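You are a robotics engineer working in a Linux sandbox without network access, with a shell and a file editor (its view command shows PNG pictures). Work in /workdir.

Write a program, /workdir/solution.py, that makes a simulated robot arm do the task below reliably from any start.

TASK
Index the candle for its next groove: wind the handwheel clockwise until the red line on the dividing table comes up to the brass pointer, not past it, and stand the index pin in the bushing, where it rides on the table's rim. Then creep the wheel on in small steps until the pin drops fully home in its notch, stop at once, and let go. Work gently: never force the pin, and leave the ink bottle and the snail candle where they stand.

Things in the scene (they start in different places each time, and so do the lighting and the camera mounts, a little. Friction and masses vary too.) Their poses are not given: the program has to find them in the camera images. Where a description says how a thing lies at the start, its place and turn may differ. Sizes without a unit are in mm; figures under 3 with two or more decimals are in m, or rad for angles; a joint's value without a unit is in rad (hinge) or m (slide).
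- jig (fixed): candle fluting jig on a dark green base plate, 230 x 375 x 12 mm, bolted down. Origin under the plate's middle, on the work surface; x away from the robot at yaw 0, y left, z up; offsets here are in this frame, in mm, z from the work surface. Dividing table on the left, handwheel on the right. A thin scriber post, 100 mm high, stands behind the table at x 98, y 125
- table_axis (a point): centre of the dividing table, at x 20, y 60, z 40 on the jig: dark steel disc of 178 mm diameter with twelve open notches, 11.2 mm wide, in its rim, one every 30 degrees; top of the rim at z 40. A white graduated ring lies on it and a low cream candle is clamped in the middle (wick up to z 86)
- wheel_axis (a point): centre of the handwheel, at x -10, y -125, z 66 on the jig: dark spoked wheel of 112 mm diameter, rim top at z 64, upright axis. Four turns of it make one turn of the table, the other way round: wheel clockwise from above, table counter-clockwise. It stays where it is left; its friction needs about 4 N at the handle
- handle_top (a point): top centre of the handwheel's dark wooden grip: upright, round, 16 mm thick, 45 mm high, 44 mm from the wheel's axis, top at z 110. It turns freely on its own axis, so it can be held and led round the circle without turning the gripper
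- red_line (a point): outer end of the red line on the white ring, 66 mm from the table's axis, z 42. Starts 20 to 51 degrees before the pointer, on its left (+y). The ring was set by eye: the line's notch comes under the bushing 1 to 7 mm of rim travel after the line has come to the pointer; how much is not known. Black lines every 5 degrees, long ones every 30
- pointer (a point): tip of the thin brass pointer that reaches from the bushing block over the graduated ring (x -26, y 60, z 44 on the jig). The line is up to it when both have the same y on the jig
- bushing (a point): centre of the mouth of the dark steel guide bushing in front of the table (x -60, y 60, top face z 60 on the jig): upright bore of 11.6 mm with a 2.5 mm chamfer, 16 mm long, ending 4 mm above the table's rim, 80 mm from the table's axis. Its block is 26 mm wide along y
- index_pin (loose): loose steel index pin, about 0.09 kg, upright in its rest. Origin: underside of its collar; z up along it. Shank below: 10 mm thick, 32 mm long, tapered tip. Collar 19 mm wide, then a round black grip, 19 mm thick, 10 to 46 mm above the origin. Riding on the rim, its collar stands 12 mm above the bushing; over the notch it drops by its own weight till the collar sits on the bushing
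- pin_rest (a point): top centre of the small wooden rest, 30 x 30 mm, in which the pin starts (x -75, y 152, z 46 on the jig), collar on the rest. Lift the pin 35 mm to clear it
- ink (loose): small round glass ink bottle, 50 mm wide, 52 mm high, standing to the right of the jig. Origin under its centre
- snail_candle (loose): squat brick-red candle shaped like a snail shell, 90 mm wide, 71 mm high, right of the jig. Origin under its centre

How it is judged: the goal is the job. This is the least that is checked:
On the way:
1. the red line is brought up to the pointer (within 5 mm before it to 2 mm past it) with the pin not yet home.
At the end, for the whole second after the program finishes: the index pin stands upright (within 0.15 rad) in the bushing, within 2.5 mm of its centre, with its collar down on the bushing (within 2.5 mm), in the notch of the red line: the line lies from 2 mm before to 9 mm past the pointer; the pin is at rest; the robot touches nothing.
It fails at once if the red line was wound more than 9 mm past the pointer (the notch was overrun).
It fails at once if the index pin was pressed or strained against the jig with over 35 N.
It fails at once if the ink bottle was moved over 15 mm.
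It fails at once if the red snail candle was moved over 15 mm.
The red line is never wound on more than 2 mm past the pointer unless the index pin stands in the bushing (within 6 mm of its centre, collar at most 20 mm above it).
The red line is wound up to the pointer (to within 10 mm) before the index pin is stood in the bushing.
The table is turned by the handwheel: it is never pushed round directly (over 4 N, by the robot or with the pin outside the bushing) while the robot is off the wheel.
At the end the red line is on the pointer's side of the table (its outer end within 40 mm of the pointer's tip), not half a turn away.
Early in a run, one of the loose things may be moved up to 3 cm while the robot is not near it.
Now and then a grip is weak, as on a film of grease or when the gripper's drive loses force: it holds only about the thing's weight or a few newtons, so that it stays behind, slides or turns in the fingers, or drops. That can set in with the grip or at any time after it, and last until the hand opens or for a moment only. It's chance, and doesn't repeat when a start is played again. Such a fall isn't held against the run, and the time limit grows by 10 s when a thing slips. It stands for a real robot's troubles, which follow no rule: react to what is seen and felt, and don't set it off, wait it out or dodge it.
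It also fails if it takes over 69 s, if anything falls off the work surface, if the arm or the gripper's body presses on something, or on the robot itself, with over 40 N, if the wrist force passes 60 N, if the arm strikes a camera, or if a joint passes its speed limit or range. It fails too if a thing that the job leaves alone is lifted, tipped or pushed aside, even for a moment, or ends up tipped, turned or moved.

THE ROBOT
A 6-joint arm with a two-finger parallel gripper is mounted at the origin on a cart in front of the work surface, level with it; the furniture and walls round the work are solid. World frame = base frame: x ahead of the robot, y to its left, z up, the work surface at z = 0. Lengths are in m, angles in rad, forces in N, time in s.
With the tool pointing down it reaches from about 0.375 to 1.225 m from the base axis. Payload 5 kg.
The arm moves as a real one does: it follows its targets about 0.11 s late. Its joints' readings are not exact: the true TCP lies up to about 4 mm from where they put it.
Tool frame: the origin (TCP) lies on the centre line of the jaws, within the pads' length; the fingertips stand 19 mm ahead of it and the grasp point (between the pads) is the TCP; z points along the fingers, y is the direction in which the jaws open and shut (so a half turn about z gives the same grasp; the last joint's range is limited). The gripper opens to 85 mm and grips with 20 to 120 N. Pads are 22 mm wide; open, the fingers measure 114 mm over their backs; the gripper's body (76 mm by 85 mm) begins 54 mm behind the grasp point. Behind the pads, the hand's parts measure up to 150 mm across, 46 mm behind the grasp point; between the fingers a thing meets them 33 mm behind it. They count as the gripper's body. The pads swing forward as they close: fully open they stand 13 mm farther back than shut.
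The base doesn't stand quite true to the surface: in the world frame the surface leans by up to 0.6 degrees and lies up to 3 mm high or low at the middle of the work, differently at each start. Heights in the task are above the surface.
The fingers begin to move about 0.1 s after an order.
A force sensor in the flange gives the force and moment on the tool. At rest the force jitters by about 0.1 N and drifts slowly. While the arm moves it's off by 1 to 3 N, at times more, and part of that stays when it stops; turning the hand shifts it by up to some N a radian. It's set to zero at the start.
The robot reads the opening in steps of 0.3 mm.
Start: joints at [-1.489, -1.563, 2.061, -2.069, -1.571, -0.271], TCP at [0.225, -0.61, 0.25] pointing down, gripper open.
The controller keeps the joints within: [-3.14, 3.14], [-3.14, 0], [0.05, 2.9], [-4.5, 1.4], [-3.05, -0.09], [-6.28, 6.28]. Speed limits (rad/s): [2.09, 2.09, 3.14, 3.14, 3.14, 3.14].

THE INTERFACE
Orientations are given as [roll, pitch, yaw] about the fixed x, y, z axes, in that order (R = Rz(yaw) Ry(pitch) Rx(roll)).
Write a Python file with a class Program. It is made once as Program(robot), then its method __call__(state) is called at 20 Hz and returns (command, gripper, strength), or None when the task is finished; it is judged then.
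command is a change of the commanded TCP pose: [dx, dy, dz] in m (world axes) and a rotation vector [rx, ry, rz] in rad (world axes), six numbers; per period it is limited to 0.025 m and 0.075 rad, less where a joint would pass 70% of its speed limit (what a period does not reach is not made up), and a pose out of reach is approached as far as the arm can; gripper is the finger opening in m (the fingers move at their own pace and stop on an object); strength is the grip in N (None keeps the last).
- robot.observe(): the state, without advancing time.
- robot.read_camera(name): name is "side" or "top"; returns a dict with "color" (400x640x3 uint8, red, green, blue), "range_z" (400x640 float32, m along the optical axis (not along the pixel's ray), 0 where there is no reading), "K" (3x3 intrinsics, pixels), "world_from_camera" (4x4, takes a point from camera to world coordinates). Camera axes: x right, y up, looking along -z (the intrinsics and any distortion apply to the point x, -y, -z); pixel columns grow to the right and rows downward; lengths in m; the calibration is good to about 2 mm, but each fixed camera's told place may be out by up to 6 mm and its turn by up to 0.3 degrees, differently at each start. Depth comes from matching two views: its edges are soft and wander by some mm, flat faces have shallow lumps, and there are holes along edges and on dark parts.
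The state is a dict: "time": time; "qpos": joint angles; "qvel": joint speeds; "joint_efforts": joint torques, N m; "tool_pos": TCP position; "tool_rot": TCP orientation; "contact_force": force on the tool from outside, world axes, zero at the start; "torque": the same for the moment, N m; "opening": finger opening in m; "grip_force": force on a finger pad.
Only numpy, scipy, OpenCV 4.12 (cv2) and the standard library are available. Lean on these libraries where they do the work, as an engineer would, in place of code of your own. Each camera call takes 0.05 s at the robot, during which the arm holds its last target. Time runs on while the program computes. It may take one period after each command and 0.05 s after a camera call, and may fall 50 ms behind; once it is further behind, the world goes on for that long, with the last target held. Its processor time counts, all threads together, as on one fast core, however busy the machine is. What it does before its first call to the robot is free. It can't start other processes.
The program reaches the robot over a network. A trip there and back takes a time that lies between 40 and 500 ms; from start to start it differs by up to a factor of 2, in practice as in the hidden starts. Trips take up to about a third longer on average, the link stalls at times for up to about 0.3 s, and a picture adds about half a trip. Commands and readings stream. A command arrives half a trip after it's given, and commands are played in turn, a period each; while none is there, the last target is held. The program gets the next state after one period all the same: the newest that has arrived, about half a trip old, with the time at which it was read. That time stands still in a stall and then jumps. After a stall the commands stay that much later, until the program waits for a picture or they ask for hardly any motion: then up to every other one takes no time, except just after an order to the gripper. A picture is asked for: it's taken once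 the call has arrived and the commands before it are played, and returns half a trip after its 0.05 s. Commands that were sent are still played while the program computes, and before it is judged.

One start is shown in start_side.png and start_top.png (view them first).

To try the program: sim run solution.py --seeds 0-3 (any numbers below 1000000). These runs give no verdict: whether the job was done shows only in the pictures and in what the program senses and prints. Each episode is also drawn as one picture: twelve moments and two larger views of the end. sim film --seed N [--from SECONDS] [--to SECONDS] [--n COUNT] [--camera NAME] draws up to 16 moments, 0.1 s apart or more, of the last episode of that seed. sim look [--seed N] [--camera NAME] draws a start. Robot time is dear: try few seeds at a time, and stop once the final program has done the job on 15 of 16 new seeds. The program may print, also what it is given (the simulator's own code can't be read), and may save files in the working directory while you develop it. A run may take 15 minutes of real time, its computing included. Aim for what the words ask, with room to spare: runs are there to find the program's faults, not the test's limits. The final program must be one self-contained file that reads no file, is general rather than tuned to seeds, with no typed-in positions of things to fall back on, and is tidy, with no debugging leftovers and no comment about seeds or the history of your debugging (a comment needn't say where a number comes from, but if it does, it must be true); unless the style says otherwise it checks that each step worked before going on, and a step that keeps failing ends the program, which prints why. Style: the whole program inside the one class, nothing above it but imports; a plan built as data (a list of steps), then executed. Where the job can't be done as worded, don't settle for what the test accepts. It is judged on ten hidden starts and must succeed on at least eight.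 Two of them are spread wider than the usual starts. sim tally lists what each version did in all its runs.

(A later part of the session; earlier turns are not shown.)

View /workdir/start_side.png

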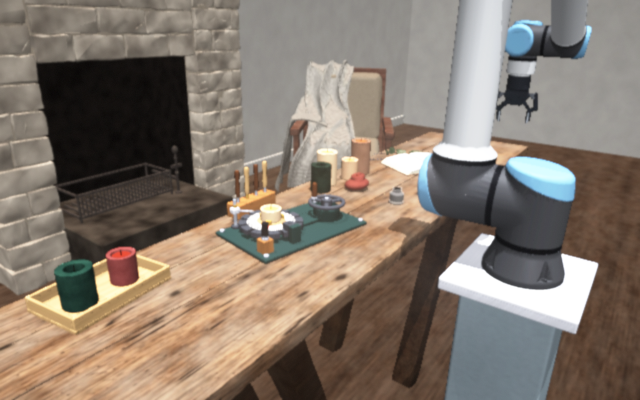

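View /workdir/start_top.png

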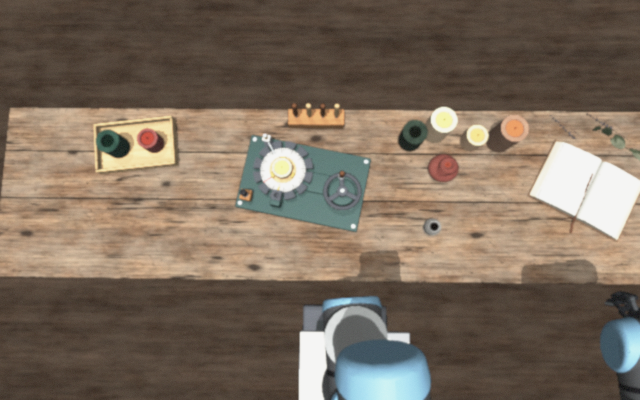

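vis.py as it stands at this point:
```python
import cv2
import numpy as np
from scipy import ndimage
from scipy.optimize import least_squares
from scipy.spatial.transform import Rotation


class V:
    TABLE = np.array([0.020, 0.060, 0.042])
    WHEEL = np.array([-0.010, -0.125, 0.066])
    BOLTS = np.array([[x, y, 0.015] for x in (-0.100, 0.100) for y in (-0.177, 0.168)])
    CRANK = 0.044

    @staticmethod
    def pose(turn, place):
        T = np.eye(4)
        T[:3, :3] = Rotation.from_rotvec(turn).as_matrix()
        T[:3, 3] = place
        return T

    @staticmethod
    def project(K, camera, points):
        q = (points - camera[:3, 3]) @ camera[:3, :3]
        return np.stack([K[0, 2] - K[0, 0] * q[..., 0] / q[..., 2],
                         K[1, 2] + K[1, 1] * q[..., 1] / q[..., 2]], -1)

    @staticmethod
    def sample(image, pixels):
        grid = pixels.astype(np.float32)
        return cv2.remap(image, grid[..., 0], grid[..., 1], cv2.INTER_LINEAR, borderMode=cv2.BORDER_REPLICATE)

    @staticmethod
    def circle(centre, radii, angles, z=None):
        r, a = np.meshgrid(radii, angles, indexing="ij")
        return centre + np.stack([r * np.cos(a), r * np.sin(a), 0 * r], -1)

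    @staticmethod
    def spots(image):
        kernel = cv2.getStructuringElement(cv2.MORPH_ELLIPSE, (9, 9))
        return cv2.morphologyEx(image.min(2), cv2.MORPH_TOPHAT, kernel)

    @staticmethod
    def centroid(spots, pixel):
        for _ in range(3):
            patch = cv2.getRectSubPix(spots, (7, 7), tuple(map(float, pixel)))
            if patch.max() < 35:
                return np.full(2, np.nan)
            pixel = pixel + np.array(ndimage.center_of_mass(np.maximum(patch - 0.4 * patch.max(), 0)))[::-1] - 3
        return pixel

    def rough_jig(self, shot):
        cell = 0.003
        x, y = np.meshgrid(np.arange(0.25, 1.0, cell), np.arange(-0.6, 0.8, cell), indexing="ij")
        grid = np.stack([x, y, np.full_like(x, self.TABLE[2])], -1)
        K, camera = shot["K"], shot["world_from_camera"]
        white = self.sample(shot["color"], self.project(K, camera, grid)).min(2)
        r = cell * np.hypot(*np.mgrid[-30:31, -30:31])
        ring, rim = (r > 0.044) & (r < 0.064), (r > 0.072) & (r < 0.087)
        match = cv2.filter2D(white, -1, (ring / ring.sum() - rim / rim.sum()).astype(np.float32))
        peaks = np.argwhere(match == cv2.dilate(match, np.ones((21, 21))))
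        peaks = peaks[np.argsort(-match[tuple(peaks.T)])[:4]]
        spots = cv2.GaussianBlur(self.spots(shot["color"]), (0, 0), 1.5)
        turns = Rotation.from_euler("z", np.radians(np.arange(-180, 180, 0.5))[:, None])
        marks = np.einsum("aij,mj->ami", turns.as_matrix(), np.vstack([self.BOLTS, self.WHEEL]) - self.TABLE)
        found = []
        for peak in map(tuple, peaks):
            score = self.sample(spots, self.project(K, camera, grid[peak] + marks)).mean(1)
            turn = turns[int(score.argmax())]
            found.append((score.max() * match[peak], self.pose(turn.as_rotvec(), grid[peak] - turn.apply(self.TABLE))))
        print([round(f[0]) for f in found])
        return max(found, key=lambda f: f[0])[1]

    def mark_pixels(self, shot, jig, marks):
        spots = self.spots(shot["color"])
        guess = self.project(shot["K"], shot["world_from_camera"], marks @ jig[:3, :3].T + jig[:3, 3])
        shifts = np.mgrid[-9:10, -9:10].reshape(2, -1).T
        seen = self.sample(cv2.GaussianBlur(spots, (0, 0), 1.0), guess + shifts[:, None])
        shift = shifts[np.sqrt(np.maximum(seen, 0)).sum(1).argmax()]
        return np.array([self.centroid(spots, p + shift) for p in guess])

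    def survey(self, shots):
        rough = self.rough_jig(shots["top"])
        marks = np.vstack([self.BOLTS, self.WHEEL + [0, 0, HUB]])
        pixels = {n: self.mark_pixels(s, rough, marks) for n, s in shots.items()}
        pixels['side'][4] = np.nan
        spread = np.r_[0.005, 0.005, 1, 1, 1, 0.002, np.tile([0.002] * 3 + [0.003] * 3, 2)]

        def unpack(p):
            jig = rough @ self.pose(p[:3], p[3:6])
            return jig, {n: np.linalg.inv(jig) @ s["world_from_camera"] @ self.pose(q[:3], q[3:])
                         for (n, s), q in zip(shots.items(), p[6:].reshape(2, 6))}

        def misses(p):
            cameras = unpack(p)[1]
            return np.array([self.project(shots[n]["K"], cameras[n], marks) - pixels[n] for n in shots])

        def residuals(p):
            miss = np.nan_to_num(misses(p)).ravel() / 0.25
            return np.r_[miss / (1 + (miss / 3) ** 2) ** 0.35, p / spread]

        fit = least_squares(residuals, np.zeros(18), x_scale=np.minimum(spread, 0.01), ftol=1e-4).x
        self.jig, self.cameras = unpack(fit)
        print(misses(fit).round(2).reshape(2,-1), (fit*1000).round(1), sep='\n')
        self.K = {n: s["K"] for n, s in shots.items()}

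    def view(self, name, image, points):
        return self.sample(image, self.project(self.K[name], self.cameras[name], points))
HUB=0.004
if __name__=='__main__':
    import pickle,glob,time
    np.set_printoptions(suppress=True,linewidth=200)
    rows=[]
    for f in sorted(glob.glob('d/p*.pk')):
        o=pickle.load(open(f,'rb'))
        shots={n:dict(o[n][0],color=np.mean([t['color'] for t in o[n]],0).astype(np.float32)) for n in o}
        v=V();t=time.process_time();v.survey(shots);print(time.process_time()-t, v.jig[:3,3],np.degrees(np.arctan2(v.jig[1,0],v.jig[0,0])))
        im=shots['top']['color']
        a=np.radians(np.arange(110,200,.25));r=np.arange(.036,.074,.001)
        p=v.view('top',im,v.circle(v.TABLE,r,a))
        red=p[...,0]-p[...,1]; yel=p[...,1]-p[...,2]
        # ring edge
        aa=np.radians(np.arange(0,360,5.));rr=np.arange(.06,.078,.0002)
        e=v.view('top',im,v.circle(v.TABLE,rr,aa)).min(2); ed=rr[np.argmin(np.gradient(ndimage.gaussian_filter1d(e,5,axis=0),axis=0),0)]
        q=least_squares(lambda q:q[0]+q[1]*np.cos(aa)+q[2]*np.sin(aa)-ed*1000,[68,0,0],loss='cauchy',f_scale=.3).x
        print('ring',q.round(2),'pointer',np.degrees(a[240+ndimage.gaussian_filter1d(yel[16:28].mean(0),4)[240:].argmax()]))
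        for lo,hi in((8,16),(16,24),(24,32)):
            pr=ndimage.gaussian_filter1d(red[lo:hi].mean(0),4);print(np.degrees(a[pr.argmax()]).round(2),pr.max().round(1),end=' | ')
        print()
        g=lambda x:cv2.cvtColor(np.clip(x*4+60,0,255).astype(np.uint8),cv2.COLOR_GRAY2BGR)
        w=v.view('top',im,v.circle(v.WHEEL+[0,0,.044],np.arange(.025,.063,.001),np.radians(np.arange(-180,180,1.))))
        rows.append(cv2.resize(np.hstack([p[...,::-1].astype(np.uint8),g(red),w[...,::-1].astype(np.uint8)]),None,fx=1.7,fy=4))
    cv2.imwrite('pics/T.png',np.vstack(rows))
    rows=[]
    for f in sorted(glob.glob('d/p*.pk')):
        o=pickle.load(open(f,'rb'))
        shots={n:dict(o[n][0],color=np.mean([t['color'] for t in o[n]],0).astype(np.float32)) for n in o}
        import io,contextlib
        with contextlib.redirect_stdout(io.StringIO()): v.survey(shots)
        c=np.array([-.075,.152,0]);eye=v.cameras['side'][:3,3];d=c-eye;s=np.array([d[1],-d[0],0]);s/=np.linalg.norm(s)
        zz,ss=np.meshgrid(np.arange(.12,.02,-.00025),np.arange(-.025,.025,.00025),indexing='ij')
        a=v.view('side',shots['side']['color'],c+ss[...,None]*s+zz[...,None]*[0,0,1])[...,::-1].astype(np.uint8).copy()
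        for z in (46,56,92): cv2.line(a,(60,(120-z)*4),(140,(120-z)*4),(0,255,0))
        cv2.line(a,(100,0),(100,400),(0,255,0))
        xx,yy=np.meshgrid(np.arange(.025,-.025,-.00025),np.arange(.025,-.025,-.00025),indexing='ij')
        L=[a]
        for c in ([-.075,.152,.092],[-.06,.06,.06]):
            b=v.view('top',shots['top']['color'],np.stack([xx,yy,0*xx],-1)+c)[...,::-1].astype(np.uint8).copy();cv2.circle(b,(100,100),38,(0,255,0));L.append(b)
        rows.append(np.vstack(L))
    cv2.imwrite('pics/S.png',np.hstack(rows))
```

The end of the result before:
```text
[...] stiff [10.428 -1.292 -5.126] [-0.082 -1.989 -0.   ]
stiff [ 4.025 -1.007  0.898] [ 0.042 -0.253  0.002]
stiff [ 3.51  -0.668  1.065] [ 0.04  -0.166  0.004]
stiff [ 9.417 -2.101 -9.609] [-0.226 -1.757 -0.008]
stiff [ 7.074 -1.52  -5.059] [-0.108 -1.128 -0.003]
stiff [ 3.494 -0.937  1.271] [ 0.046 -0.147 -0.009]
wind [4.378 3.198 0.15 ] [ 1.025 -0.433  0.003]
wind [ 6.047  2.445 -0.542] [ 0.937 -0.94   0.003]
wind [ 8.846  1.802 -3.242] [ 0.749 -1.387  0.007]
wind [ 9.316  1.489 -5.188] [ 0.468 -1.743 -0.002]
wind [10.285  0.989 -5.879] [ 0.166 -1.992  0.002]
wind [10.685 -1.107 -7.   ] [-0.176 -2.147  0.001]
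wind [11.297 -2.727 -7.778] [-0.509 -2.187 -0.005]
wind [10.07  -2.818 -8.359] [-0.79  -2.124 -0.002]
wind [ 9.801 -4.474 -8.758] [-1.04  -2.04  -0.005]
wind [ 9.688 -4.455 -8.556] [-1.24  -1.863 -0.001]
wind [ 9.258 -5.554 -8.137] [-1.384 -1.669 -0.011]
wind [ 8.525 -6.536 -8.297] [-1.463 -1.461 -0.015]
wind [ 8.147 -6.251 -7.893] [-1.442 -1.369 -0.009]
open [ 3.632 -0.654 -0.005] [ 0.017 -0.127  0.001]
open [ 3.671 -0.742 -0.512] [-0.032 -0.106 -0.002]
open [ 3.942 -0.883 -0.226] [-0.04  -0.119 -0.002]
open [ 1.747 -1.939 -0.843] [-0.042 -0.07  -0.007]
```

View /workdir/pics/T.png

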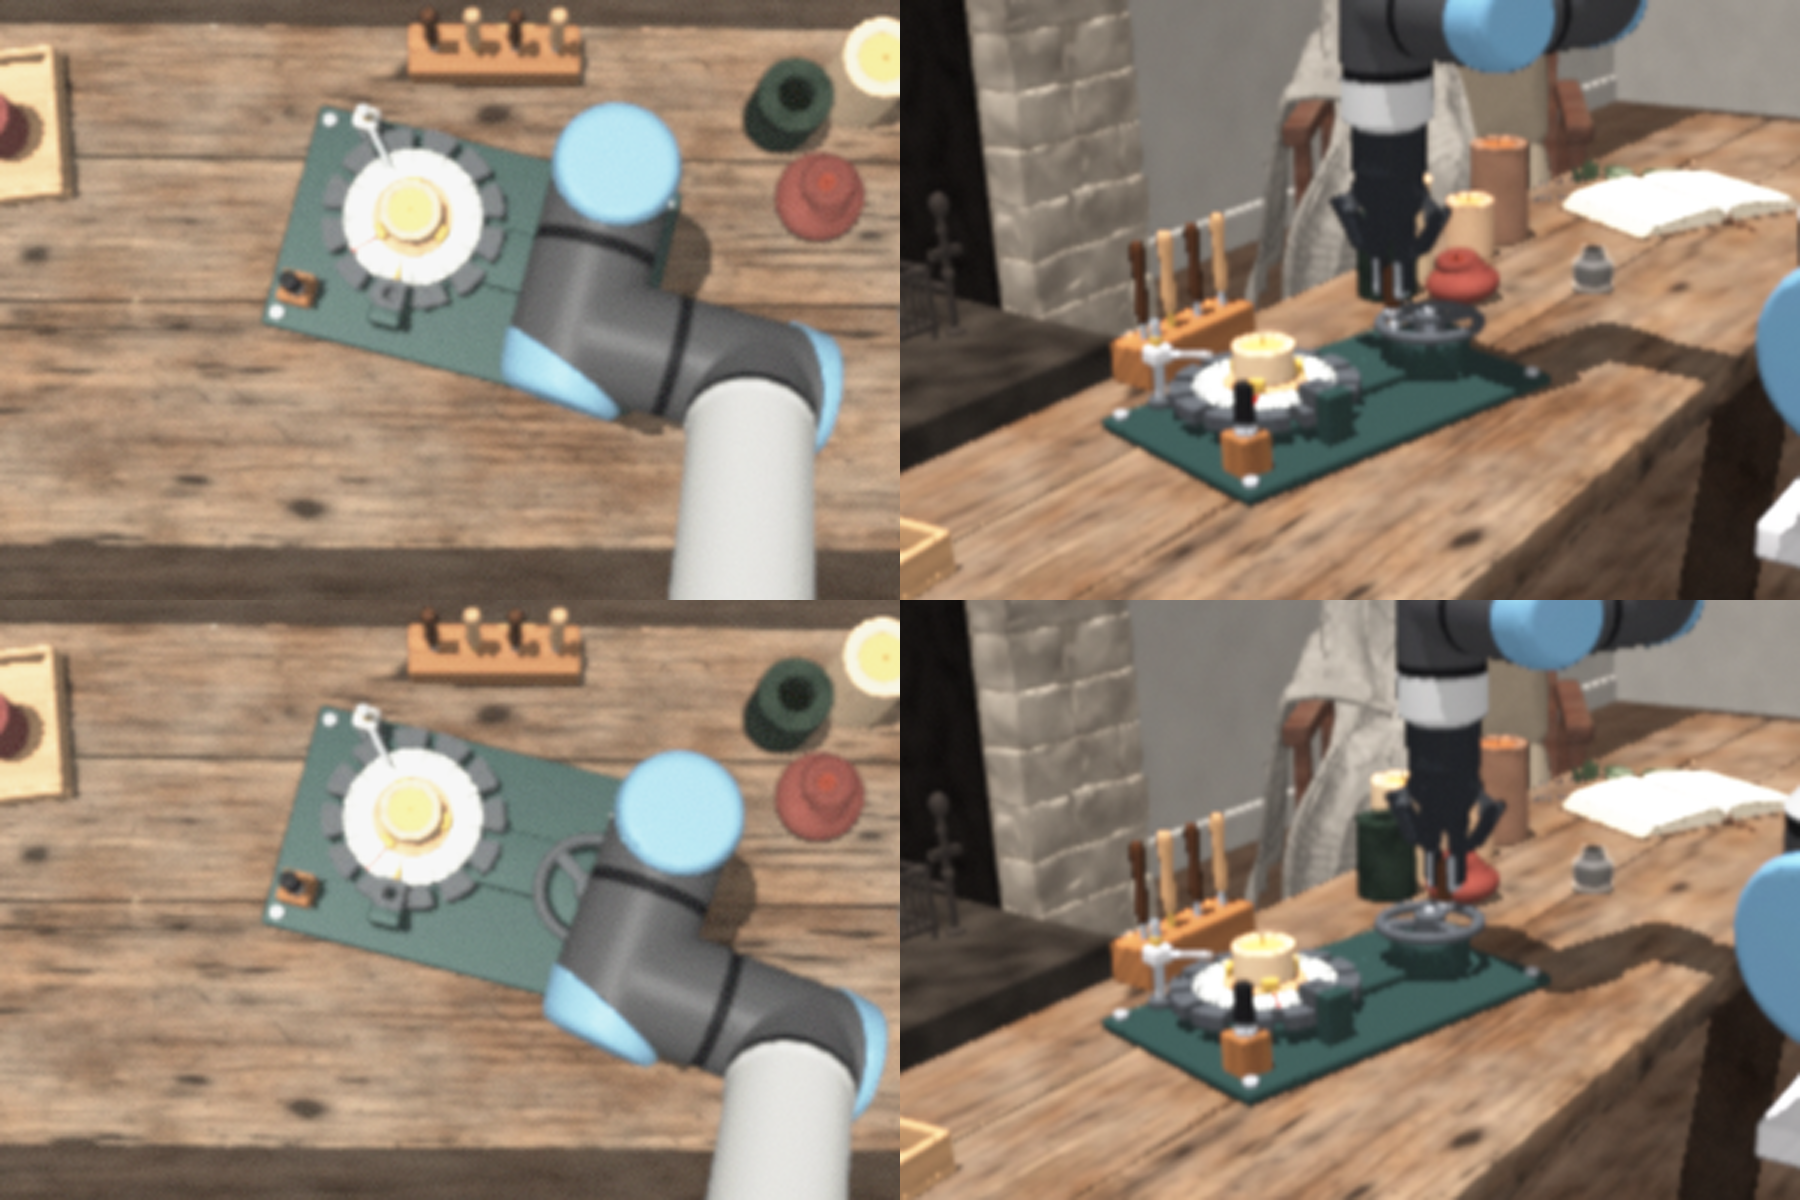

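```bash
cd /workdir; cat > n.py <<'E'
from vis import *
import pickle,glob,io,contextlib
np.set_printoptions(suppress=True,linewidth=200,precision=2)
rows=[]
def meas(v,im):
    aa=np.radians(np.arange(0,360,3.));rr=np.arange(.06,.076,.0002)
    e=v.view('top',im,v.circle(v.TABLE,rr,aa)).min(2); ed=rr[np.argmin(np.gradient(ndimage.gaussian_filter1d(e,5,axis=0),axis=0),0)]
    q=least_squares(lambda q:q[0]+q[1]*np.cos(aa)+q[2]*np.sin(aa)-ed*1000,[68,0,0],loss='cauchy',f_scale=.3).x
    c=v.TABLE+[q[1]/1000,q[2]/1000,0]
    a=np.radians(np.arange(110,174,.1))
    p=v.view('top',im,v.circle(c,np.arange(.044,.067,.001),a));red=ndimage.gaussian_filter1d((p[...,0]-p[...,1]).mean(0),12)
    line=np.degrees(a[red.argmax()])
    a=np.radians(np.arange(-150,150,.5))
    p=v.view('top',im,v.circle(c-[0,0,.002],np.arange(.075,.085,.001),a))
    ch=((p[...,1]-p[...,0])/(p.sum(2)+30)).mean(0); 
    out=[]
    for sig in (ch,-p.mean((0,2))):
        z=((sig-sig.mean())*np.exp(12j*a)).mean(); out+=[(line-np.degrees(np.angle(z))/12+15)%30-15,abs(z)/sig.std()]
    seg=((ch-ch.mean())*np.exp(12j*a)).reshape(10,-1).mean(1)
    print(round(line,2),np.array(out),(line-np.degrees(np.angle(seg))/12+15)%30-15)
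    p=v.view('top',im,v.circle(c-[0,0,.002],np.arange(.066,.095,.001),a))
    rows.append(cv2.resize(np.vstack([p[...,::-1],np.dstack([(p[...,1]-p[...,0])/(p.sum(2)+30)*2000+50]*3)]).clip(0,255).astype(np.uint8),None,fx=3,fy=2))
for f in sorted(glob.glob('d/p*.pk')):
    o=pickle.load(open(f,'rb'))
    shots={n:dict(o[n][0],color=np.mean([t['color'] for t in o[n]],0).astype(np.float32)) for n in o}
    v=V()
    with contextlib.redirect_stdout(io.StringIO()): v.survey(shots)
    for t in o['top'][:2]: meas(v,t['color'].astype(np.float32))
    rows.pop()
L,im,v.jig,v.cameras,v.K=pickle.load(open('d/e6.pk','rb'))
for t,d in im: meas(v,d['top'].astype(np.float32))
cv2.imwrite('pics/T.png',np.vstack(rows))
E
python3 n.py
```

View /workdir/pics/T.png

```text
154.3 [2.75 0.55 2.83 0.53] [2.92 3.48 3.56 3.68 2.42 3.5  3.22 1.08 1.55 1.78]
154.2 [2.6  0.54 2.76 0.53] [2.87 3.54 3.37 3.86 1.94 3.19 3.03 0.93 1.39 1.68]
151.3 [3.99 0.59 3.55 0.24] [3.53 3.67 4.03 4.81 4.69 4.95 4.46 3.29 3.23 3.09]
151.3 [3.96 0.6  3.29 0.24] [3.64 3.68 4.34 4.92 4.72 4.75 4.31 3.3  2.84 2.83]
131.4 [3.84 0.48 4.58 0.44] [3.31 3.57 4.81 4.4  3.42 3.69 9.42 3.6  3.48 3.08]
131.4 [3.66 0.49 4.61 0.44] [3.33 3.57 4.18 4.16 3.52 3.9  9.04 3.21 3.24 2.94]
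134.2 [3.58 0.53 3.16 0.41] [3.3  4.21 3.99 5.24 4.43 3.51 1.26 3.05 2.57 2.4 ]
134.2 [3.5  0.53 3.15 0.41] [3.14 3.83 3.63 5.   4.38 3.85 1.06 3.26 2.75 2.28]
147.5 [3.29 0.59 2.53 0.49] [2.89 3.24 3.74 4.23 4.1  3.86 3.2  3.11 2.26 2.47]
147.4 [3.19 0.58 2.43 0.48] [2.83 3.28 3.58 3.88 4.04 3.75 3.02 3.   2.47 2.38]
132.1 [4.65 0.51 4.44 0.4 ] [ 4.28  4.88  5.37  5.37  4.84  4.84 14.76  3.94  3.62  3.3 ]
132.1 [4.55 0.51 4.42 0.4 ] [ 4.31  4.39  5.42  4.8   4.68  4.96 14.58  4.13  3.71  3.12]
134.1 [3.39 0.53 3.03 0.41] [2.95 4.11 3.67 4.53 4.39 3.39 2.09 3.11 2.49 2.1 ]
154.2 [3.35 0.55 3.67 0.5 ] [3.24 2.76 4.07 4.18 4.09 4.94 4.22 2.11 2.43 2.06]
```

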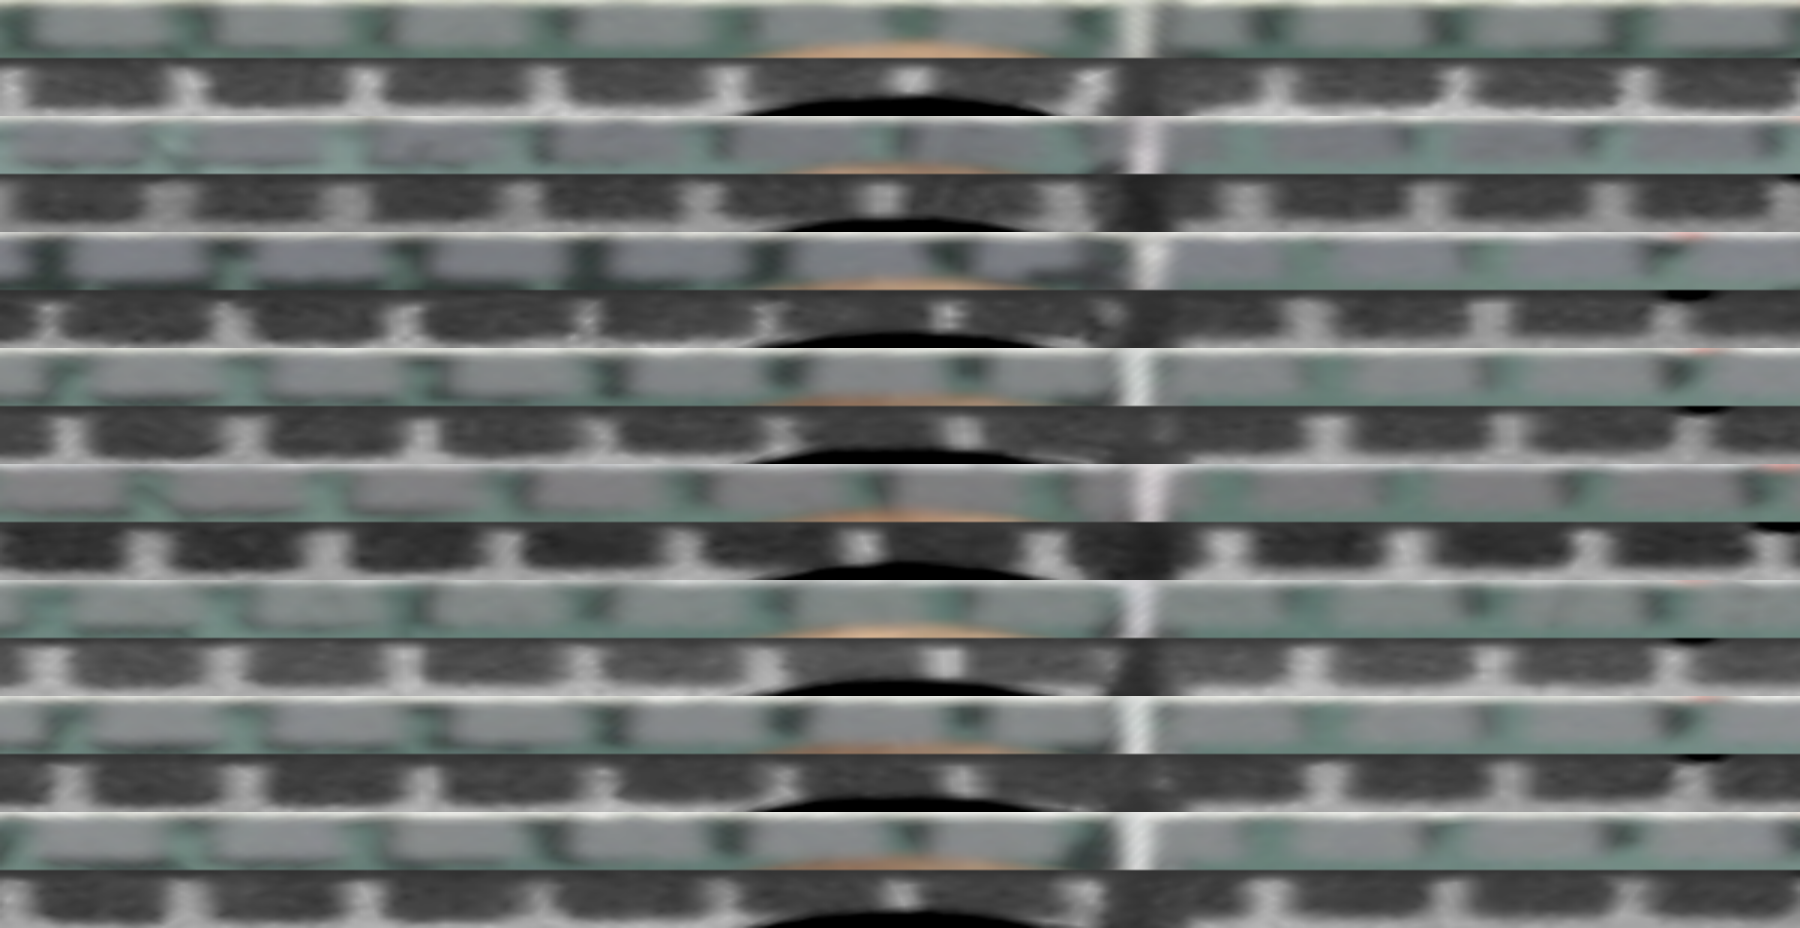

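```bash
cd /workdir; cat > solution.py <<'E'
import cv2
import numpy as np
from scipy import ndimage
from scipy.optimize import least_squares
from scipy.spatial.transform import Rotation


class Program:
    """Indexes the candle fluting jig: winds up to the pointer, stands the pin, creeps until it drops.

    The cameras find the jig, touch ties it to the arm's frame. Each step of the plan is a generator
    that yields robot commands and returns None if it worked, or else the reason why it did not.
    """

    # The jig, in its own frame (m).
    TABLE = np.array([0.020, 0.060, 0.042])
    HUB = np.array([-0.010, -0.125, 0.070])
    BUSHING = np.array([-0.060, 0.060, 0.060])
    REST = np.array([-0.075, 0.152, 0.046])
    BOLTS = np.array([[x, y, 0.015] for x in (-0.100, 0.100) for y in (-0.177, 0.168)])
    CRANK, HANDLE_TOP, HANDLE_WIDTH = 0.044, 0.110, 0.016
    PIN_WIDTH, SHANK, RIDE = 0.019, 0.032, 0.012
    GEAR = 4.0
    LINE_RADIUS = 0.066

    # Where the red line is to go, as table angles past the pointer (rad).
    LINE_CHECK = np.radians(-12.0)
    LINE_GOAL = np.radians(-1.1)
    LINE_SLACK = np.radians(0.6)
    LINE_LIMIT = np.radians(6.5)
    CREEP_STEP = np.radians(0.36)

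    # The arm and the hand.
    PERIOD = 0.05
    UP = np.array([0.0, 0.0, 1.0])
    TRAVEL_HEIGHT = 0.160
    HANDLE_HOLD = 0.098
    PIN_HOLD = 0.033
    OPEN = 0.050
    STRENGTH = 25.0
    STIFFNESS = 30e3
    TRIES = 4

    def __init__(self, robot):
        self.robot = robot
        self.state = robot.observe()
        self.target = np.array(self.state["tool_pos"])
        self.attitude = Rotation.from_euler("xyz", self.state["tool_rot"])
        self.opening = self.OPEN
        self.zero = np.zeros(3)
        self.offset = np.zeros(3)
        self.home = False
        # Name, action, and the step to go back to if it fails.
        self.plan = [
            ("survey the jig", self.survey, "survey the jig"),
            ("take the handle", self.take_handle_to_wind, "take the handle"),
            ("wind to the pointer", self.wind, "take the handle"),
            ("pick up the pin", self.pick_pin, "pick up the pin"),
            ("stand the pin in the bushing", self.stand_pin, "pick up the pin"),
            ("take the handle again", self.take_handle_to_creep, "take the handle again"),
            ("creep until the pin drops", self.creep, "take the handle again"),
            ("let go", self.finish, "take the handle again"),
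        ]
        self.commands = self.execute()

    def __call__(self, state):
        self.state = state
        return next(self.commands, None)

    def execute(self):
        names = [name for name, _, _ in self.plan]
        failures = dict.fromkeys(names, 0)
        index = 0
        while index < len(self.plan):
            name, action, fallback = self.plan[index]
            trouble = yield from action()
            print(f"{self.state['time']:5.1f} s  {name}: {trouble or 'done'}")
            if trouble is None:
                index += 1
                continue
            failures[name] += 1
            if failures[name] == self.TRIES:
                print(f"Giving up, cannot {name}: {trouble}")
                yield from self.let_go()
                return
            index = names.index(fallback)

    # ---------------------------------------------------------------- steps

    def survey(self):
        yield from self.wait(1)
        shots = {name: self.shoot(name, frames=2) for name in ("top", "side")}
        if not self.fit_jig(shots):
            return "the jig's bolts were not found"
        image = shots["top"]["color"]
        self.table_centre = self.find_ring(image)
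        self.line = self.find_line(image)
        handle = self.find_handle(image)
        if self.line is None or handle is None:
            return "the red line or the handle was not found"
        self.notch_lags = [self.notch_lag(image, self.line)]
        self.handle_at_pointer = handle + self.GEAR * self.line

    def take_handle_to_wind(self):
        """Grips with the jaws across the handle's path, where the wheel cannot give way to the touch."""
        for _ in range(3):
            trouble = yield from self.take_handle(0.0)
            if trouble:
                return trouble
            aside = yield from self.feel_place_on_pads()
            self.offset = self.offset + aside
            if np.linalg.norm(aside) < 0.004:
                return None
        return "the handle stays off the middle of the pads"

    def wind(self):
        if self.line < self.LINE_CHECK:
            trouble = yield from self.turn_table(self.LINE_CHECK - self.line)
            trouble = self.read_table() or trouble
            if trouble:
                return trouble
        for _ in range(3):
            trouble = yield from self.turn_table(self.LINE_GOAL - self.line)
            trouble = self.read_table() or trouble
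            if trouble:
                return trouble
            if abs(self.line - self.LINE_GOAL) < self.LINE_SLACK:
                print(f"         red line {-1000 * self.line * self.LINE_RADIUS:.1f} mm before the pointer")
                return None
        return "the red line does not settle at the pointer"

    def pick_pin(self):
        yield from self.let_go()
        collar = self.find_collar(self.REST)
        if collar is None:
            return "the pin is not in its rest"
        sight = self.jig[:3, :3] @ (self.REST - self.cameras["side"][:3, 3])
        across_sight = np.arctan2(sight[1], sight[0]) + np.pi / 2
        trouble = yield from self.grasp(self.to_arm(self.REST + self.PIN_HOLD * self.UP), across_sight, self.PIN_WIDTH)
        if trouble:
            return trouble
        self.hold = self.target - self.to_arm(self.REST)
        lifted = np.r_[self.REST[:2], self.BUSHING[2] + self.SHANK + 0.010]
        yield from self.move(self.to_arm(lifted) + self.hold, speed=0.05)
        collar = self.find_collar(self.REST)
        if not self.holds(self.PIN_WIDTH) or collar is None:
            return "the pin did not come up with the hand"
        print("collar", collar - lifted[2])

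    def stand_pin(self):
        mouth = self.to_arm(self.BUSHING + self.SHANK * self.UP) + self.hold
        yield from self.move(mouth + 0.010 * self.UP, speed=0.08)
        print("collar", self.find_collar(self.BUSHING))
        yield from self.move(mouth + 0.003 * self.UP, speed=0.02)
        yield from self.tare()
        riding = mouth[2] - self.SHANK + self.RIDE
        yield from self.lower_gently(riding + 0.0015)
        if self.target[2] > riding + 0.008:
            return "the pin does not enter the bushing"
        yield from self.let_go()

    def take_handle_to_creep(self):
        """Grips with the jaws along the handle's path, so that a pad pushes it squarely."""
        if self.home:
            return None
        trouble = yield from self.take_handle(np.pi / 2)
        return trouble or self.read_table()

    def creep(self):
        while True:
            collar = self.find_collar(self.BUSHING)
            if collar is None:
                return "the pin is not seen in the bushing"
            print("creep %.2f" % np.degrees(self.line), "collar %.1f" % (collar * 1000 - 60), self.force().round(1))
            if collar < self.BUSHING[2] + 0.003:
                self.home = True
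                return None
            if self.line > self.LINE_LIMIT:
                return "the pin has not dropped where its notch should be"
            trouble = yield from self.turn_table(self.CREEP_STEP, resistance=11.0)
            if trouble:
                return trouble

    def finish(self):
        yield from self.let_go()
        collar = self.find_collar(self.BUSHING)
        self.home = collar is not None and collar < self.BUSHING[2] + 0.003
        if not self.home:
            return "the pin is not home"
        self.read_table()
        print(f"         pin home, red line {1000 * self.line * self.LINE_RADIUS:.1f} mm past the pointer")

    # ---------------------------------------------------------------- the handwheel

    def take_handle(self, jaws_from_radial):
        yield from self.let_go()
        angle = self.handle_at_pointer - self.GEAR * self.line
        axis = np.r_[self.HUB[:2], self.HANDLE_HOLD]
        handle = self.to_arm(axis + self.CRANK * self.heading(angle))
        self.crank_angle = angle + self.jig_yaw
        trouble = yield from self.grasp(handle, self.crank_angle + jaws_from_radial, self.HANDLE_WIDTH)
        if trouble:
            return trouble
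        self.offset[:2] += (self.target - handle)[:2]
        self.crank_axis = self.target - self.CRANK * self.heading(self.crank_angle)

    def feel_place_on_pads(self):
        """Leans on the held handle both ways; the moment about the vertical tells where on the pads it sits."""
        start, jaws = self.target, self.attitude.apply([0, 1, 0])
        forces, moments = [], []
        for lean in (0.0006, -0.0006, 0.0):
            for _ in range(7):
                yield from self.command(start + lean * jaws)
                forces.append(self.force() @ jaws)
                moments.append(self.state["torque"][2])
        lever = np.polyfit(forces, moments, 1)[0]
        print("lever", lever, np.ptp(forces))
        return np.clip(lever, -0.012, 0.012) * np.cross(jaws, self.UP)

    def turn_table(self, angle, resistance=16.0):
        """Leads the handle round its circle, yielding radially and vertically, to turn the table by angle."""
        start, sweep = self.crank_angle, -self.GEAR * angle
        for share in self.ease(np.sqrt(abs(sweep)) * 0.7 + abs(sweep) * 0.9):
            self.line -= (start + share * sweep - self.crank_angle) / self.GEAR
            self.crank_angle = start + share * sweep
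            trouble = yield from self.lead_handle(resistance)
            if trouble:
                return trouble
        for _ in range(4):
            trouble = yield from self.lead_handle(resistance)
            if trouble:
                return trouble

    def lead_handle(self, resistance):
        spoke = self.unloaded_position() - self.crank_axis
        radial = self.heading(np.arctan2(spoke[1], spoke[0]))
        self.crank_axis = self.crank_axis + 0.15 * ((spoke @ radial - self.CRANK) * radial + spoke[2] * self.UP)
        yield from self.command(self.crank_axis + self.CRANK * self.heading(self.crank_angle))
        if not self.holds(self.HANDLE_WIDTH):
            return "the handle slipped out of the fingers"
        if abs(self.force() @ np.cross(self.UP, radial)) > resistance:
            return "the wheel resists"

    def read_table(self):
        """Updates the line's angle from the notches, which stay in view when the pointer hides the line."""
        image = self.shoot("top", frames=2)["color"]
        line = self.find_line(image) if self.line < self.LINE_CHECK + 0.04 else None
        if line is not None:
            self.notch_lags.append(self.notch_lag(image, line))
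        lag = np.mean(self.notch_lags)
        expected = self.line
        near = expected if line is None else line
        self.line = near + lag - self.notch_lag(image, near)
        print("table", np.degrees([expected, self.line, near]).round(2), np.degrees(self.notch_lags).round(2))
        if abs(self.line - expected) > np.radians(1.5):
            return "the table did not follow the hand"

    # ---------------------------------------------------------------- the hand

    def grasp(self, point, jaw_angle, width):
        """Comes down over an upright round thing, centres on it by touch and grips it without side load."""
        yaw = self.attitude.as_euler("xyz")[2]
        yaw += (jaw_angle - yaw) % np.pi - np.pi / 2
        height = max(self.target[2], self.TRAVEL_HEIGHT)
        yield from self.travel(np.r_[point[:2], height], Rotation.from_euler("xyz", [np.pi, 0, yaw]))
        self.opening = width + 0.024
        yield from self.move(point, speed=0.12)
        yield from self.tare()
        jaws = self.attitude.apply([0, 1, 0])
        while abs(self.force() @ jaws) < 1.5 and self.state["grip_force"] < 1.0:
            if self.opening < width - 0.008:
                return "there is nothing between the fingers"
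            self.opening -= 0.0008
            yield from self.wait(1)
        play = max(self.state["opening"] - width, 0.0)
        side = np.sign(self.force() @ jaws) if abs(self.force() @ jaws) > 0.8 else 0.0
        print("touch", side * play / 2, self.force().round(1))
        self.opening = width + play + 0.001
        yield from self.move(self.target + side * play / 2 * jaws, speed=0.03)
        while self.opening > width - 0.006:
            self.opening -= 0.0015
            yield from self.wait(1)
        self.opening = 0.0
        for _ in range(12):
            yield from self.command(self.target + 0.3 * (self.unloaded_position() - self.target))
        if not self.holds(width):
            return "the grip did not close on it"

    def lower_gently(self, height):
        """Goes down to height, giving way sideways, and stops short if something bears the load."""
        blocked = 0
        while self.target[2] > height and blocked < 12:
            goal = self.target + 0.3 * (self.unloaded_position() - self.target)
            if self.force()[2] > 4.0:
                blocked += 1
            else:
                goal[2] = max(self.target[2] - 0.0003, self.state["tool_pos"][2] - 0.0015)
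            yield from self.command(goal)
        yield from self.settle()

    def let_go(self):
        if self.opening < self.OPEN:
            self.opening = self.OPEN
            for _ in range(30):
                yield from self.wait(1)
                if self.state["opening"] > 0.035:
                    break
        if self.target[2] < self.TRAVEL_HEIGHT - 0.001:
            yield from self.move(np.r_[self.target[:2], self.TRAVEL_HEIGHT], speed=0.15)

    def holds(self, width):
        return abs(self.state["opening"] - width) < 0.003

    # ---------------------------------------------------------------- the arm

    def command(self, target, attitude=None):
        attitude = self.attitude if attitude is None else attitude
        change = np.r_[target - self.target, (attitude * self.attitude.inv()).as_rotvec()]
        self.target, self.attitude = target, attitude
        yield change, self.opening, self.STRENGTH

    def wait(self, periods):
        for _ in range(periods):
            yield from self.command(self.target)

    def ease(self, duration):
        periods = max(int(np.ceil(duration / self.PERIOD)), 1)
        return 0.5 - 0.5 * np.cos(np.pi * np.arange(1, periods + 1) / periods)

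    def move(self, goal, attitude=None, speed=0.27):
        """Moves smoothly to goal, swinging round the base so as to stay in reach, and waits to arrive."""
        start = self.attitude
        turn = np.zeros(3) if attitude is None else (attitude * start.inv()).as_rotvec()
        a, b = (np.array([np.hypot(p[0], p[1]), np.arctan2(p[1], p[0]), p[2]]) for p in (self.target, goal))
        length = np.linalg.norm((b - a) * [1, max(a[0], b[0]), 1])
        for share in self.ease(max(length / speed, np.sqrt(length / 0.25), np.linalg.norm(turn) / 0.75)):
            radius, bearing, height = a + share * (b - a)
            yield from self.command(radius * self.heading(bearing) + height * self.UP,
                                    Rotation.from_rotvec(share * turn) * start)
        yield from self.settle()

    def travel(self, goal, attitude):
        """A move in free space, made up afterwards if the controller cut it short."""
        yield from self.move(goal, attitude)
        if np.linalg.norm(self.state["tool_pos"] - goal) > 0.002:
            self.target = np.array(self.state["tool_pos"])
            self.attitude = Rotation.from_euler("xyz", self.state["tool_rot"])
            yield from self.move(goal, attitude)

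    def settle(self):
        for _ in range(30):
            if np.linalg.norm(self.state["tool_pos"] - self.target) < 0.0008 and np.abs(self.state["qvel"]).max() < 0.03:
                return
            yield from self.wait(1)

    def tare(self):
        yield from self.wait(2)
        readings = []
        for _ in range(4):
            yield from self.wait(1)
            readings.append(self.state["contact_force"])
        self.zero = np.mean(readings, axis=0)

    def force(self):
        return self.state["contact_force"] - self.zero

    def unloaded_position(self):
        """Where the hand would feel no force. Steering by it stays stable however late the readings are."""
        return self.state["tool_pos"] + self.force() / self.STIFFNESS

    # ---------------------------------------------------------------- geometry

    def to_arm(self, point):
        return self.jig[:3, :3] @ point + self.jig[:3, 3] + self.offset

    @staticmethod
    def heading(angle):
        return np.stack([np.cos(angle), np.sin(angle), np.zeros_like(angle)], -1)

    @staticmethod
    def pose(turn, place):
        matrix = np.eye(4)
        matrix[:3, :3] = Rotation.from_rotvec(turn).as_matrix()
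        matrix[:3, 3] = place
        return matrix

    @staticmethod
    def project(K, camera, points):
        q = (points - camera[:3, 3]) @ camera[:3, :3]
        return np.stack([K[0, 2] - K[0, 0] * q[..., 0] / q[..., 2], K[1, 2] + K[1, 1] * q[..., 1] / q[..., 2]], -1)

    # ---------------------------------------------------------------- vision

    def shoot(self, name, frames=1):
        shots = [self.robot.read_camera(name) for _ in range(frames)]
        return dict(shots[0], color=np.mean([shot["color"] for shot in shots], axis=0, dtype=np.float32))

    @staticmethod
    def sample(image, pixels):
        return cv2.remap(image, pixels.astype(np.float32), None, cv2.INTER_LINEAR, borderMode=cv2.BORDER_REPLICATE)

    def view(self, name, image, points):
        """The image's colours at a grid of points given in the jig's frame."""
        return self.sample(image, self.project(self.intrinsics[name], self.cameras[name], points))

    def unroll(self, image, centre, radii, angles):
        return self.view("top", image, centre + radii[:, None, None] * self.heading(angles))

    @staticmethod
    def bright_spots(image):
        return cv2.morphologyEx(image.min(2), cv2.MORPH_TOPHAT, cv2.getStructuringElement(cv2.MORPH_ELLIPSE, (9, 9)))

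    @staticmethod
    def spot_centre(spots, pixel):
        for _ in range(3):
            patch = cv2.getRectSubPix(spots, (7, 7), tuple(map(float, pixel)))
            if patch.max() < 35:
                return np.full(2, np.nan)
            pixel = pixel + np.array(ndimage.center_of_mass(np.maximum(patch - 0.4 * patch.max(), 0)))[::-1] - 3
        return pixel

    def rough_jig(self, shot, marks):
        """Finds white rings in the top view, and the ring and turn at which the bright marks fit best."""
        cell = 0.003
        x, y = np.meshgrid(np.arange(0.25, 1.1, cell), np.arange(-0.7, 0.9, cell), indexing="ij")
        grid = np.stack([x, y, np.full_like(x, self.TABLE[2])], -1)
        K, camera = shot["K"], shot["world_from_camera"]
        white = self.sample(shot["color"], self.project(K, camera, grid)).min(2)
        r = cell * np.hypot(*np.mgrid[-30:31, -30:31])
        ring, rim = (r > 0.044) & (r < 0.064), (r > 0.072) & (r < 0.087)
        match = cv2.filter2D(white, -1, ring / ring.sum() - rim / rim.sum())
        peaks = np.argwhere(match == cv2.dilate(match, np.ones((21, 21))))
        spots = cv2.GaussianBlur(self.bright_spots(shot["color"]), (0, 0), 1.5)
        turns = Rotation.from_euler("z", np.arange(-180, 180, 0.5)[:, None], degrees=True)
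        turned = np.einsum("aij,mj->ami", turns.as_matrix(), marks - self.TABLE)
        candidates = []
        for peak in sorted(map(tuple, peaks), key=lambda p: -match[p])[:4]:
            fit = self.sample(spots, self.project(K, camera, grid[peak] + turned)).mean(1)
            turn = turns[int(fit.argmax())]
            candidates.append((fit.max() * match[peak], self.pose(turn.as_rotvec(), grid[peak] - turn.apply(self.TABLE))))
        return max(candidates, key=lambda candidate: candidate[0])[1]

    def mark_pixels(self, shot, points):
        spots = self.bright_spots(shot["color"])
        guess = self.project(shot["K"], shot["world_from_camera"], points)
        shifts = np.mgrid[-9:10, -9:10].reshape(2, -1).T
        seen = self.sample(cv2.GaussianBlur(spots, (0, 0), 1.0), guess + shifts[:, None])
        shift = shifts[np.sqrt(seen).sum(1).argmax()]
        return np.array([self.spot_centre(spots, pixel + shift) for pixel in guess])

    def fit_jig(self, shots):
        """Fits the jig's pose and both cameras' small mounting errors to the bolts and the wheel's hub."""
        marks = np.vstack([self.BOLTS, self.HUB])
        rough = self.rough_jig(shots["top"], marks)
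        pixels = {name: self.mark_pixels(shot, marks @ rough[:3, :3].T + rough[:3, 3]) for name, shot in shots.items()}
        pixels["side"][-1] = np.nan  # seen from the side, the hub runs together with the spokes
        spread = np.r_[0.004, 0.004, 1, 1, 1, 0.002, np.tile([0.002] * 3 + [0.003] * 3, 2)]

        def unpack(p):
            jig = rough @ self.pose(p[:3], p[3:6])
            return jig, {name: np.linalg.inv(jig) @ shot["world_from_camera"] @ self.pose(error[:3], error[3:])
                         for (name, shot), error in zip(shots.items(), p[6:].reshape(2, 6))}

        def misses(p):
            return np.array([self.project(shots[name]["K"], camera, marks) - pixels[name]
                             for name, camera in unpack(p)[1].items()])

        def residuals(p):
            miss = np.nan_to_num(misses(p)).ravel() / 0.25
            return np.r_[miss / (1 + (miss / 3) ** 2) ** 0.35, p / spread]

        best = least_squares(residuals, np.zeros(18), x_scale=np.minimum(spread, 0.01), ftol=1e-4).x
        self.jig, self.cameras = unpack(best)
        self.jig_yaw = np.arctan2(self.jig[1, 0], self.jig[0, 0])
        self.intrinsics = {name: shot["K"] for name, shot in shots.items()}
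        top, side = (np.linalg.norm(misses(best), axis=2) < 1.0).sum(1)
        return top >= 4 and side >= 2

    def find_ring(self, image):
        radii, angles = np.arange(0.060, 0.076, 0.0002), np.radians(np.arange(0, 360, 3.0))
        white = self.unroll(image, self.TABLE, radii, angles).min(2)
        edge = radii[ndimage.gaussian_filter1d(white, 5, axis=0, order=1).argmin(0)]
        fit = least_squares(lambda p: p[0] + self.heading(angles)[:, :2] @ p[1:] - edge, [np.median(edge), 0, 0],
                            loss="cauchy", f_scale=0.0003)
        return self.TABLE + np.r_[fit.x[1:], 0]

    def find_line(self, image):
        """The red line's angle past the pointer, or None. It must be well clear of the pointer."""
        angles = np.radians(np.arange(-90, -6, 0.1))
        strip = self.unroll(image, self.table_centre, np.arange(0.044, 0.067, 0.001), np.pi + angles)
        red = ndimage.gaussian_filter1d((strip[..., 0] - strip[..., 1]).mean(0), 12)
        return angles[red.argmax()] if red.max() > np.median(red) + 4 else None

    def notch_lag(self, image, line):
        """How far the nearest notch trails the angle line, from the green plate showing through all the notches."""
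        degrees = np.arange(-160, 160, 0.5)
        strip = self.unroll(image, self.table_centre - 0.002 * self.UP, np.arange(0.075, 0.085, 0.001), np.radians(degrees))
        green = ((strip[..., 1] - strip[..., 0]) / (strip.sum(2) + 30)).mean(0)
        green = np.maximum(green - np.median(green), 0)
        clear = (np.abs(degrees) < 150) & (np.abs(degrees - 40) > 15)  # of the bushing and the scriber
        return np.angle((green * np.exp(12j * (line - np.radians(degrees))))[clear].sum()) / 12

    def find_handle(self, image):
        """The handle's angle on the jig, or None: the brown spot that the grey wheel and green plate surround."""
        angles = np.radians(np.arange(-180, 180, 0.5))
        top = np.r_[self.HUB[:2], self.HANDLE_TOP]
        strip = self.unroll(image, top, self.CRANK + np.arange(-0.005, 0.006, 0.001), angles)
        brown = ((strip[..., 0] - strip[..., 1]) / (strip.sum(2) + 30)).mean(0)
        brown = ndimage.gaussian_filter1d(brown, 8, mode="wrap") - ndimage.gaussian_filter1d(brown, 30, mode="wrap")
        return angles[brown.argmax()] if brown.max() > 0.02 else None

    def find_collar(self, place):
        """The height of the pin's origin over place, or None, from where its black grip meets the steel below."""
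        image = self.shoot("side")["color"]
        sight = place - self.cameras["side"][:3, 3]
        across = self.heading(np.arctan2(sight[1], sight[0]) + np.pi / 2)
        cell = 0.0005
        heights = np.arange(-0.004, 0.100, cell)
        points = place + heights[:, None, None] * self.UP + np.linspace(-0.003, 0.003, 5)[:, None] * across
        shade = np.log(self.view("side", image, points).max(2).mean(1) + 10)
        starts = np.arange(10, len(heights) - 45)
        black = np.array([shade[i + 6:i + 40].mean() for i in starts])
        steel = np.array([shade[i - 10:i - 3].mean() for i in starts])
        best = (steel - black).argmax()
        print("   col %.2f %.2f" % (np.exp(black[best]), np.exp(steel[best])))
        if steel[best] - black[best] < 0.6:
            return None
        around = slice(starts[best] - 8, starts[best] + 10)
        brighter = np.clip((shade[around] - black[best]) / (steel[best] - black[best]), 0, 1)
        edge = heights[around][0] + cell * brighter.sum()
        parallax = self.PIN_WIDTH / 2 * -sight[2] / np.hypot(sight[0], sight[1])
        return place[2] + edge + parallax - 0.010
E
cat > wrap.py <<'E'

import pickle as _pk, os as _os
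_Base=Program
class _Rob:
    def __init__(s,r): s.r=r;s.ims=[];s.t=0
    def observe(s): return s.r.observe()
    def read_camera(s,n):
        c=s.r.read_camera(n); s.ims.append((s.t,n,c if len(s.ims)<4 or n=='top' else {'color':c['color']})); return c
class Program(_Base):
    def __init__(s,r):
        s.log=[];s.id=_os.urandom(3).hex();print('log',s.id);super().__init__(_Rob(r))
    def __call__(s,st):
        s.robot.t=st['time']
        s.log.append(('',dict(st,contact_force=st['contact_force']-s.zero),s.target.copy(),s.opening))
        c=super().__call__(st)
        if c is None:
            _pk.dump((s.log,s.robot.ims,{k:v for k,v in vars(s).items() if k not in('log','robot','plan','commands')}),open('d/r_%s.pk'%s.id,'wb'))
            print('jig',s.jig[:3,3].round(3),np.degrees(s.jig_yaw).round(1),'offset',(s.offset*1000).round(1))
        return c
E
cat solution.py wrap.py > dev.py; sim run dev.py --seeds 0-1
```

```text
seed 0: ran (46.63 s, 0.07 s of it while the program computed)
  peaks (forces smoothed over 0.04 s; joint_speed as a share of its limit): {'wrist_N': 16.98, 'joint_speed': 0.51}
  printed:
    log 9bd8f4
      0.0 s  survey the jig: done
    touch 0.0009759999999999994 [-2.1 -0.   1.3]
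    lever -0.00020876452062934075 16.751206477901277
      9.4 s  take the handle: done
    table [-12.   -11.97 -11.8 ] [3.5  3.84]
    table [-1.1  -1.06 -1.1 ] [3.5  3.84]
             red line 1.2 mm before the pointer
     14.6 s  wind to the pointer: done
       col 41.12 192.58
    touch 0.0 [-0.6 -0.3  1.1]
       col 37.35 156.16
    collar 0.0027525417259228746
     22.9 s  pick up the pin: done
       col 37.12 158.31
    collar 0.10450158801212471
     31.8 s  stand the pin in the bushing: done
    touch -0.0008400000000000005 [-0.   1.9  0.6]
    table [-1.06 -1.06 -1.06] [3.5  3.84]
     37.2 s  take the handle again: done
       col 41.36 167.19
    creep -1.06 collar 13.1 [ 0.5 -0.7 -0.8]
       col 41.30 166.05
    creep -0.70 collar 13.0 [-0.2 -3.4 -0.7]
       col 41.99 187.33
    creep -0.34 collar 12.5 [-0.6 -3.8  0. ]
       col 43.72 191.16
    creep 0.02 collar 12.3 [-1.2 -3.9 -0. ]
       col 43.28 190.83
    creep 0.38 collar 11.9 [-1.  -3.8 -0. ]
       col 44.52 197.71
    creep 0.74 collar 11.5 [-1.  -3.4  0. ]
       col 44.79 197.20
    creep 1.10 collar 11.5 [-1.2 -3.6  0.2]
       col 44.68 194.55
    creep 1.46 collar 11.5 [-1.7 -3.4  0.1]
       col 44.20 195.25
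    creep 1.82 collar 11.5 [-1.3 -3.6 -0.2]
       col 44.25 198.43
    creep 2.18 collar 11.4 [-1.4 -3.4  0.5]
       col 44.78 185.20
    creep 2.54 collar 11.9 [-1.3 -4.   0.3]
       col 42.53 165.70
    creep 2.90 collar 7.9 [-1.5 -3.9  0.5]
       col 42.07 159.65
    creep 3.26 collar 2.3 [-1.7 -3.6  0.2]
     43.5 s  creep until the pin drops: done
       col 41.94 160.36
    table [3.26 3.31 3.26] [3.5  3.84]
             pin home, red line 3.8 mm past the pointer
     44.9 s  let go: done
    jig [0.582 0.146 0.001] -13.9 offset [-0.9  0.4  0. ]
seed 1: ran (42.72 s, 0.07 s of it while the program computed)
  peaks (forces smoothed over 0.04 s; joint_speed as a share of its limit): {'wrist_N': 9.44, 'joint_speed': 0.49}
  printed:
    log a157df
      0.0 s  survey the jig: done
    touch 0.0004320000000000001 [-2.7  3.8  2.9]
    lever 0.0022847105172100904 11.895103321061315
      9.5 s  take the handle: done
    table [-12.   -11.96 -11.8 ] [2.39 2.72]
    table [-1.1  -0.88 -1.1 ] [2.39 2.72]
             red line 1.0 mm before the pointer
     13.0 s  wind to the pointer: done
       col 39.66 161.06
    touch -0.0016520000000000007 [-1.4 -1.   1.5]
       col 40.60 163.87
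    collar 0.003408265158531404
     22.0 s  pick up the pin: done
       col 40.49 165.28
    collar 0.10508461320653055
     29.2 s  stand the pin in the bushing: done
    touch -0.0022000000000000006 [ 2.1 -3.8  0.8]
    table [-0.88 -0.82 -0.88] [2.39 2.72]
     35.1 s  take the handle again: done
       col 40.42 156.15
    creep -0.82 collar 12.9 [ 0.1  0.4 -0.3]
       col 39.80 155.70
    creep -0.46 collar 12.7 [ 1.4 -3.1 -1.6]
       col 39.51 155.49
    creep -0.10 collar 12.8 [ 0.6 -3.9 -0.7]
       col 40.14 158.22
    creep 0.26 collar 12.5 [ 0.3 -4.  -0.4]
       col 39.67 155.59
    creep 0.62 collar 12.2 [ 0.2 -4.1 -0.6]
       col 40.34 157.10
    creep 0.98 collar 11.8 [ 0.5 -4.2 -0.8]
       col 40.38 156.89
    creep 1.34 collar 11.8 [ 0.9 -3.9 -0.6]
       col 40.48 157.39
    creep 1.70 collar 11.8 [ 0.4 -3.7  0.3]
       col 39.46 154.18
    creep 2.06 collar 11.0 [ 0.2 -3.8  0.4]
       col 40.28 156.40
    creep 2.42 collar 2.6 [ 0.1 -3.6  0. ]
     39.8 s  creep until the pin drops: done
       col 40.37 156.85
    table [2.42 2.3  2.42] [2.39 2.72]
             pin home, red line 2.6 mm past the pointer
     41.0 s  let go: done
    jig [0.551 0.246 0.   ] 15.5 offset [2.4 0.1 0. ]
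seed 0 drawn, picture: /workdir/pics/film_9_0.png
seed 1 drawn, picture: /workdir/pics/film_9_1.png
2 run
```

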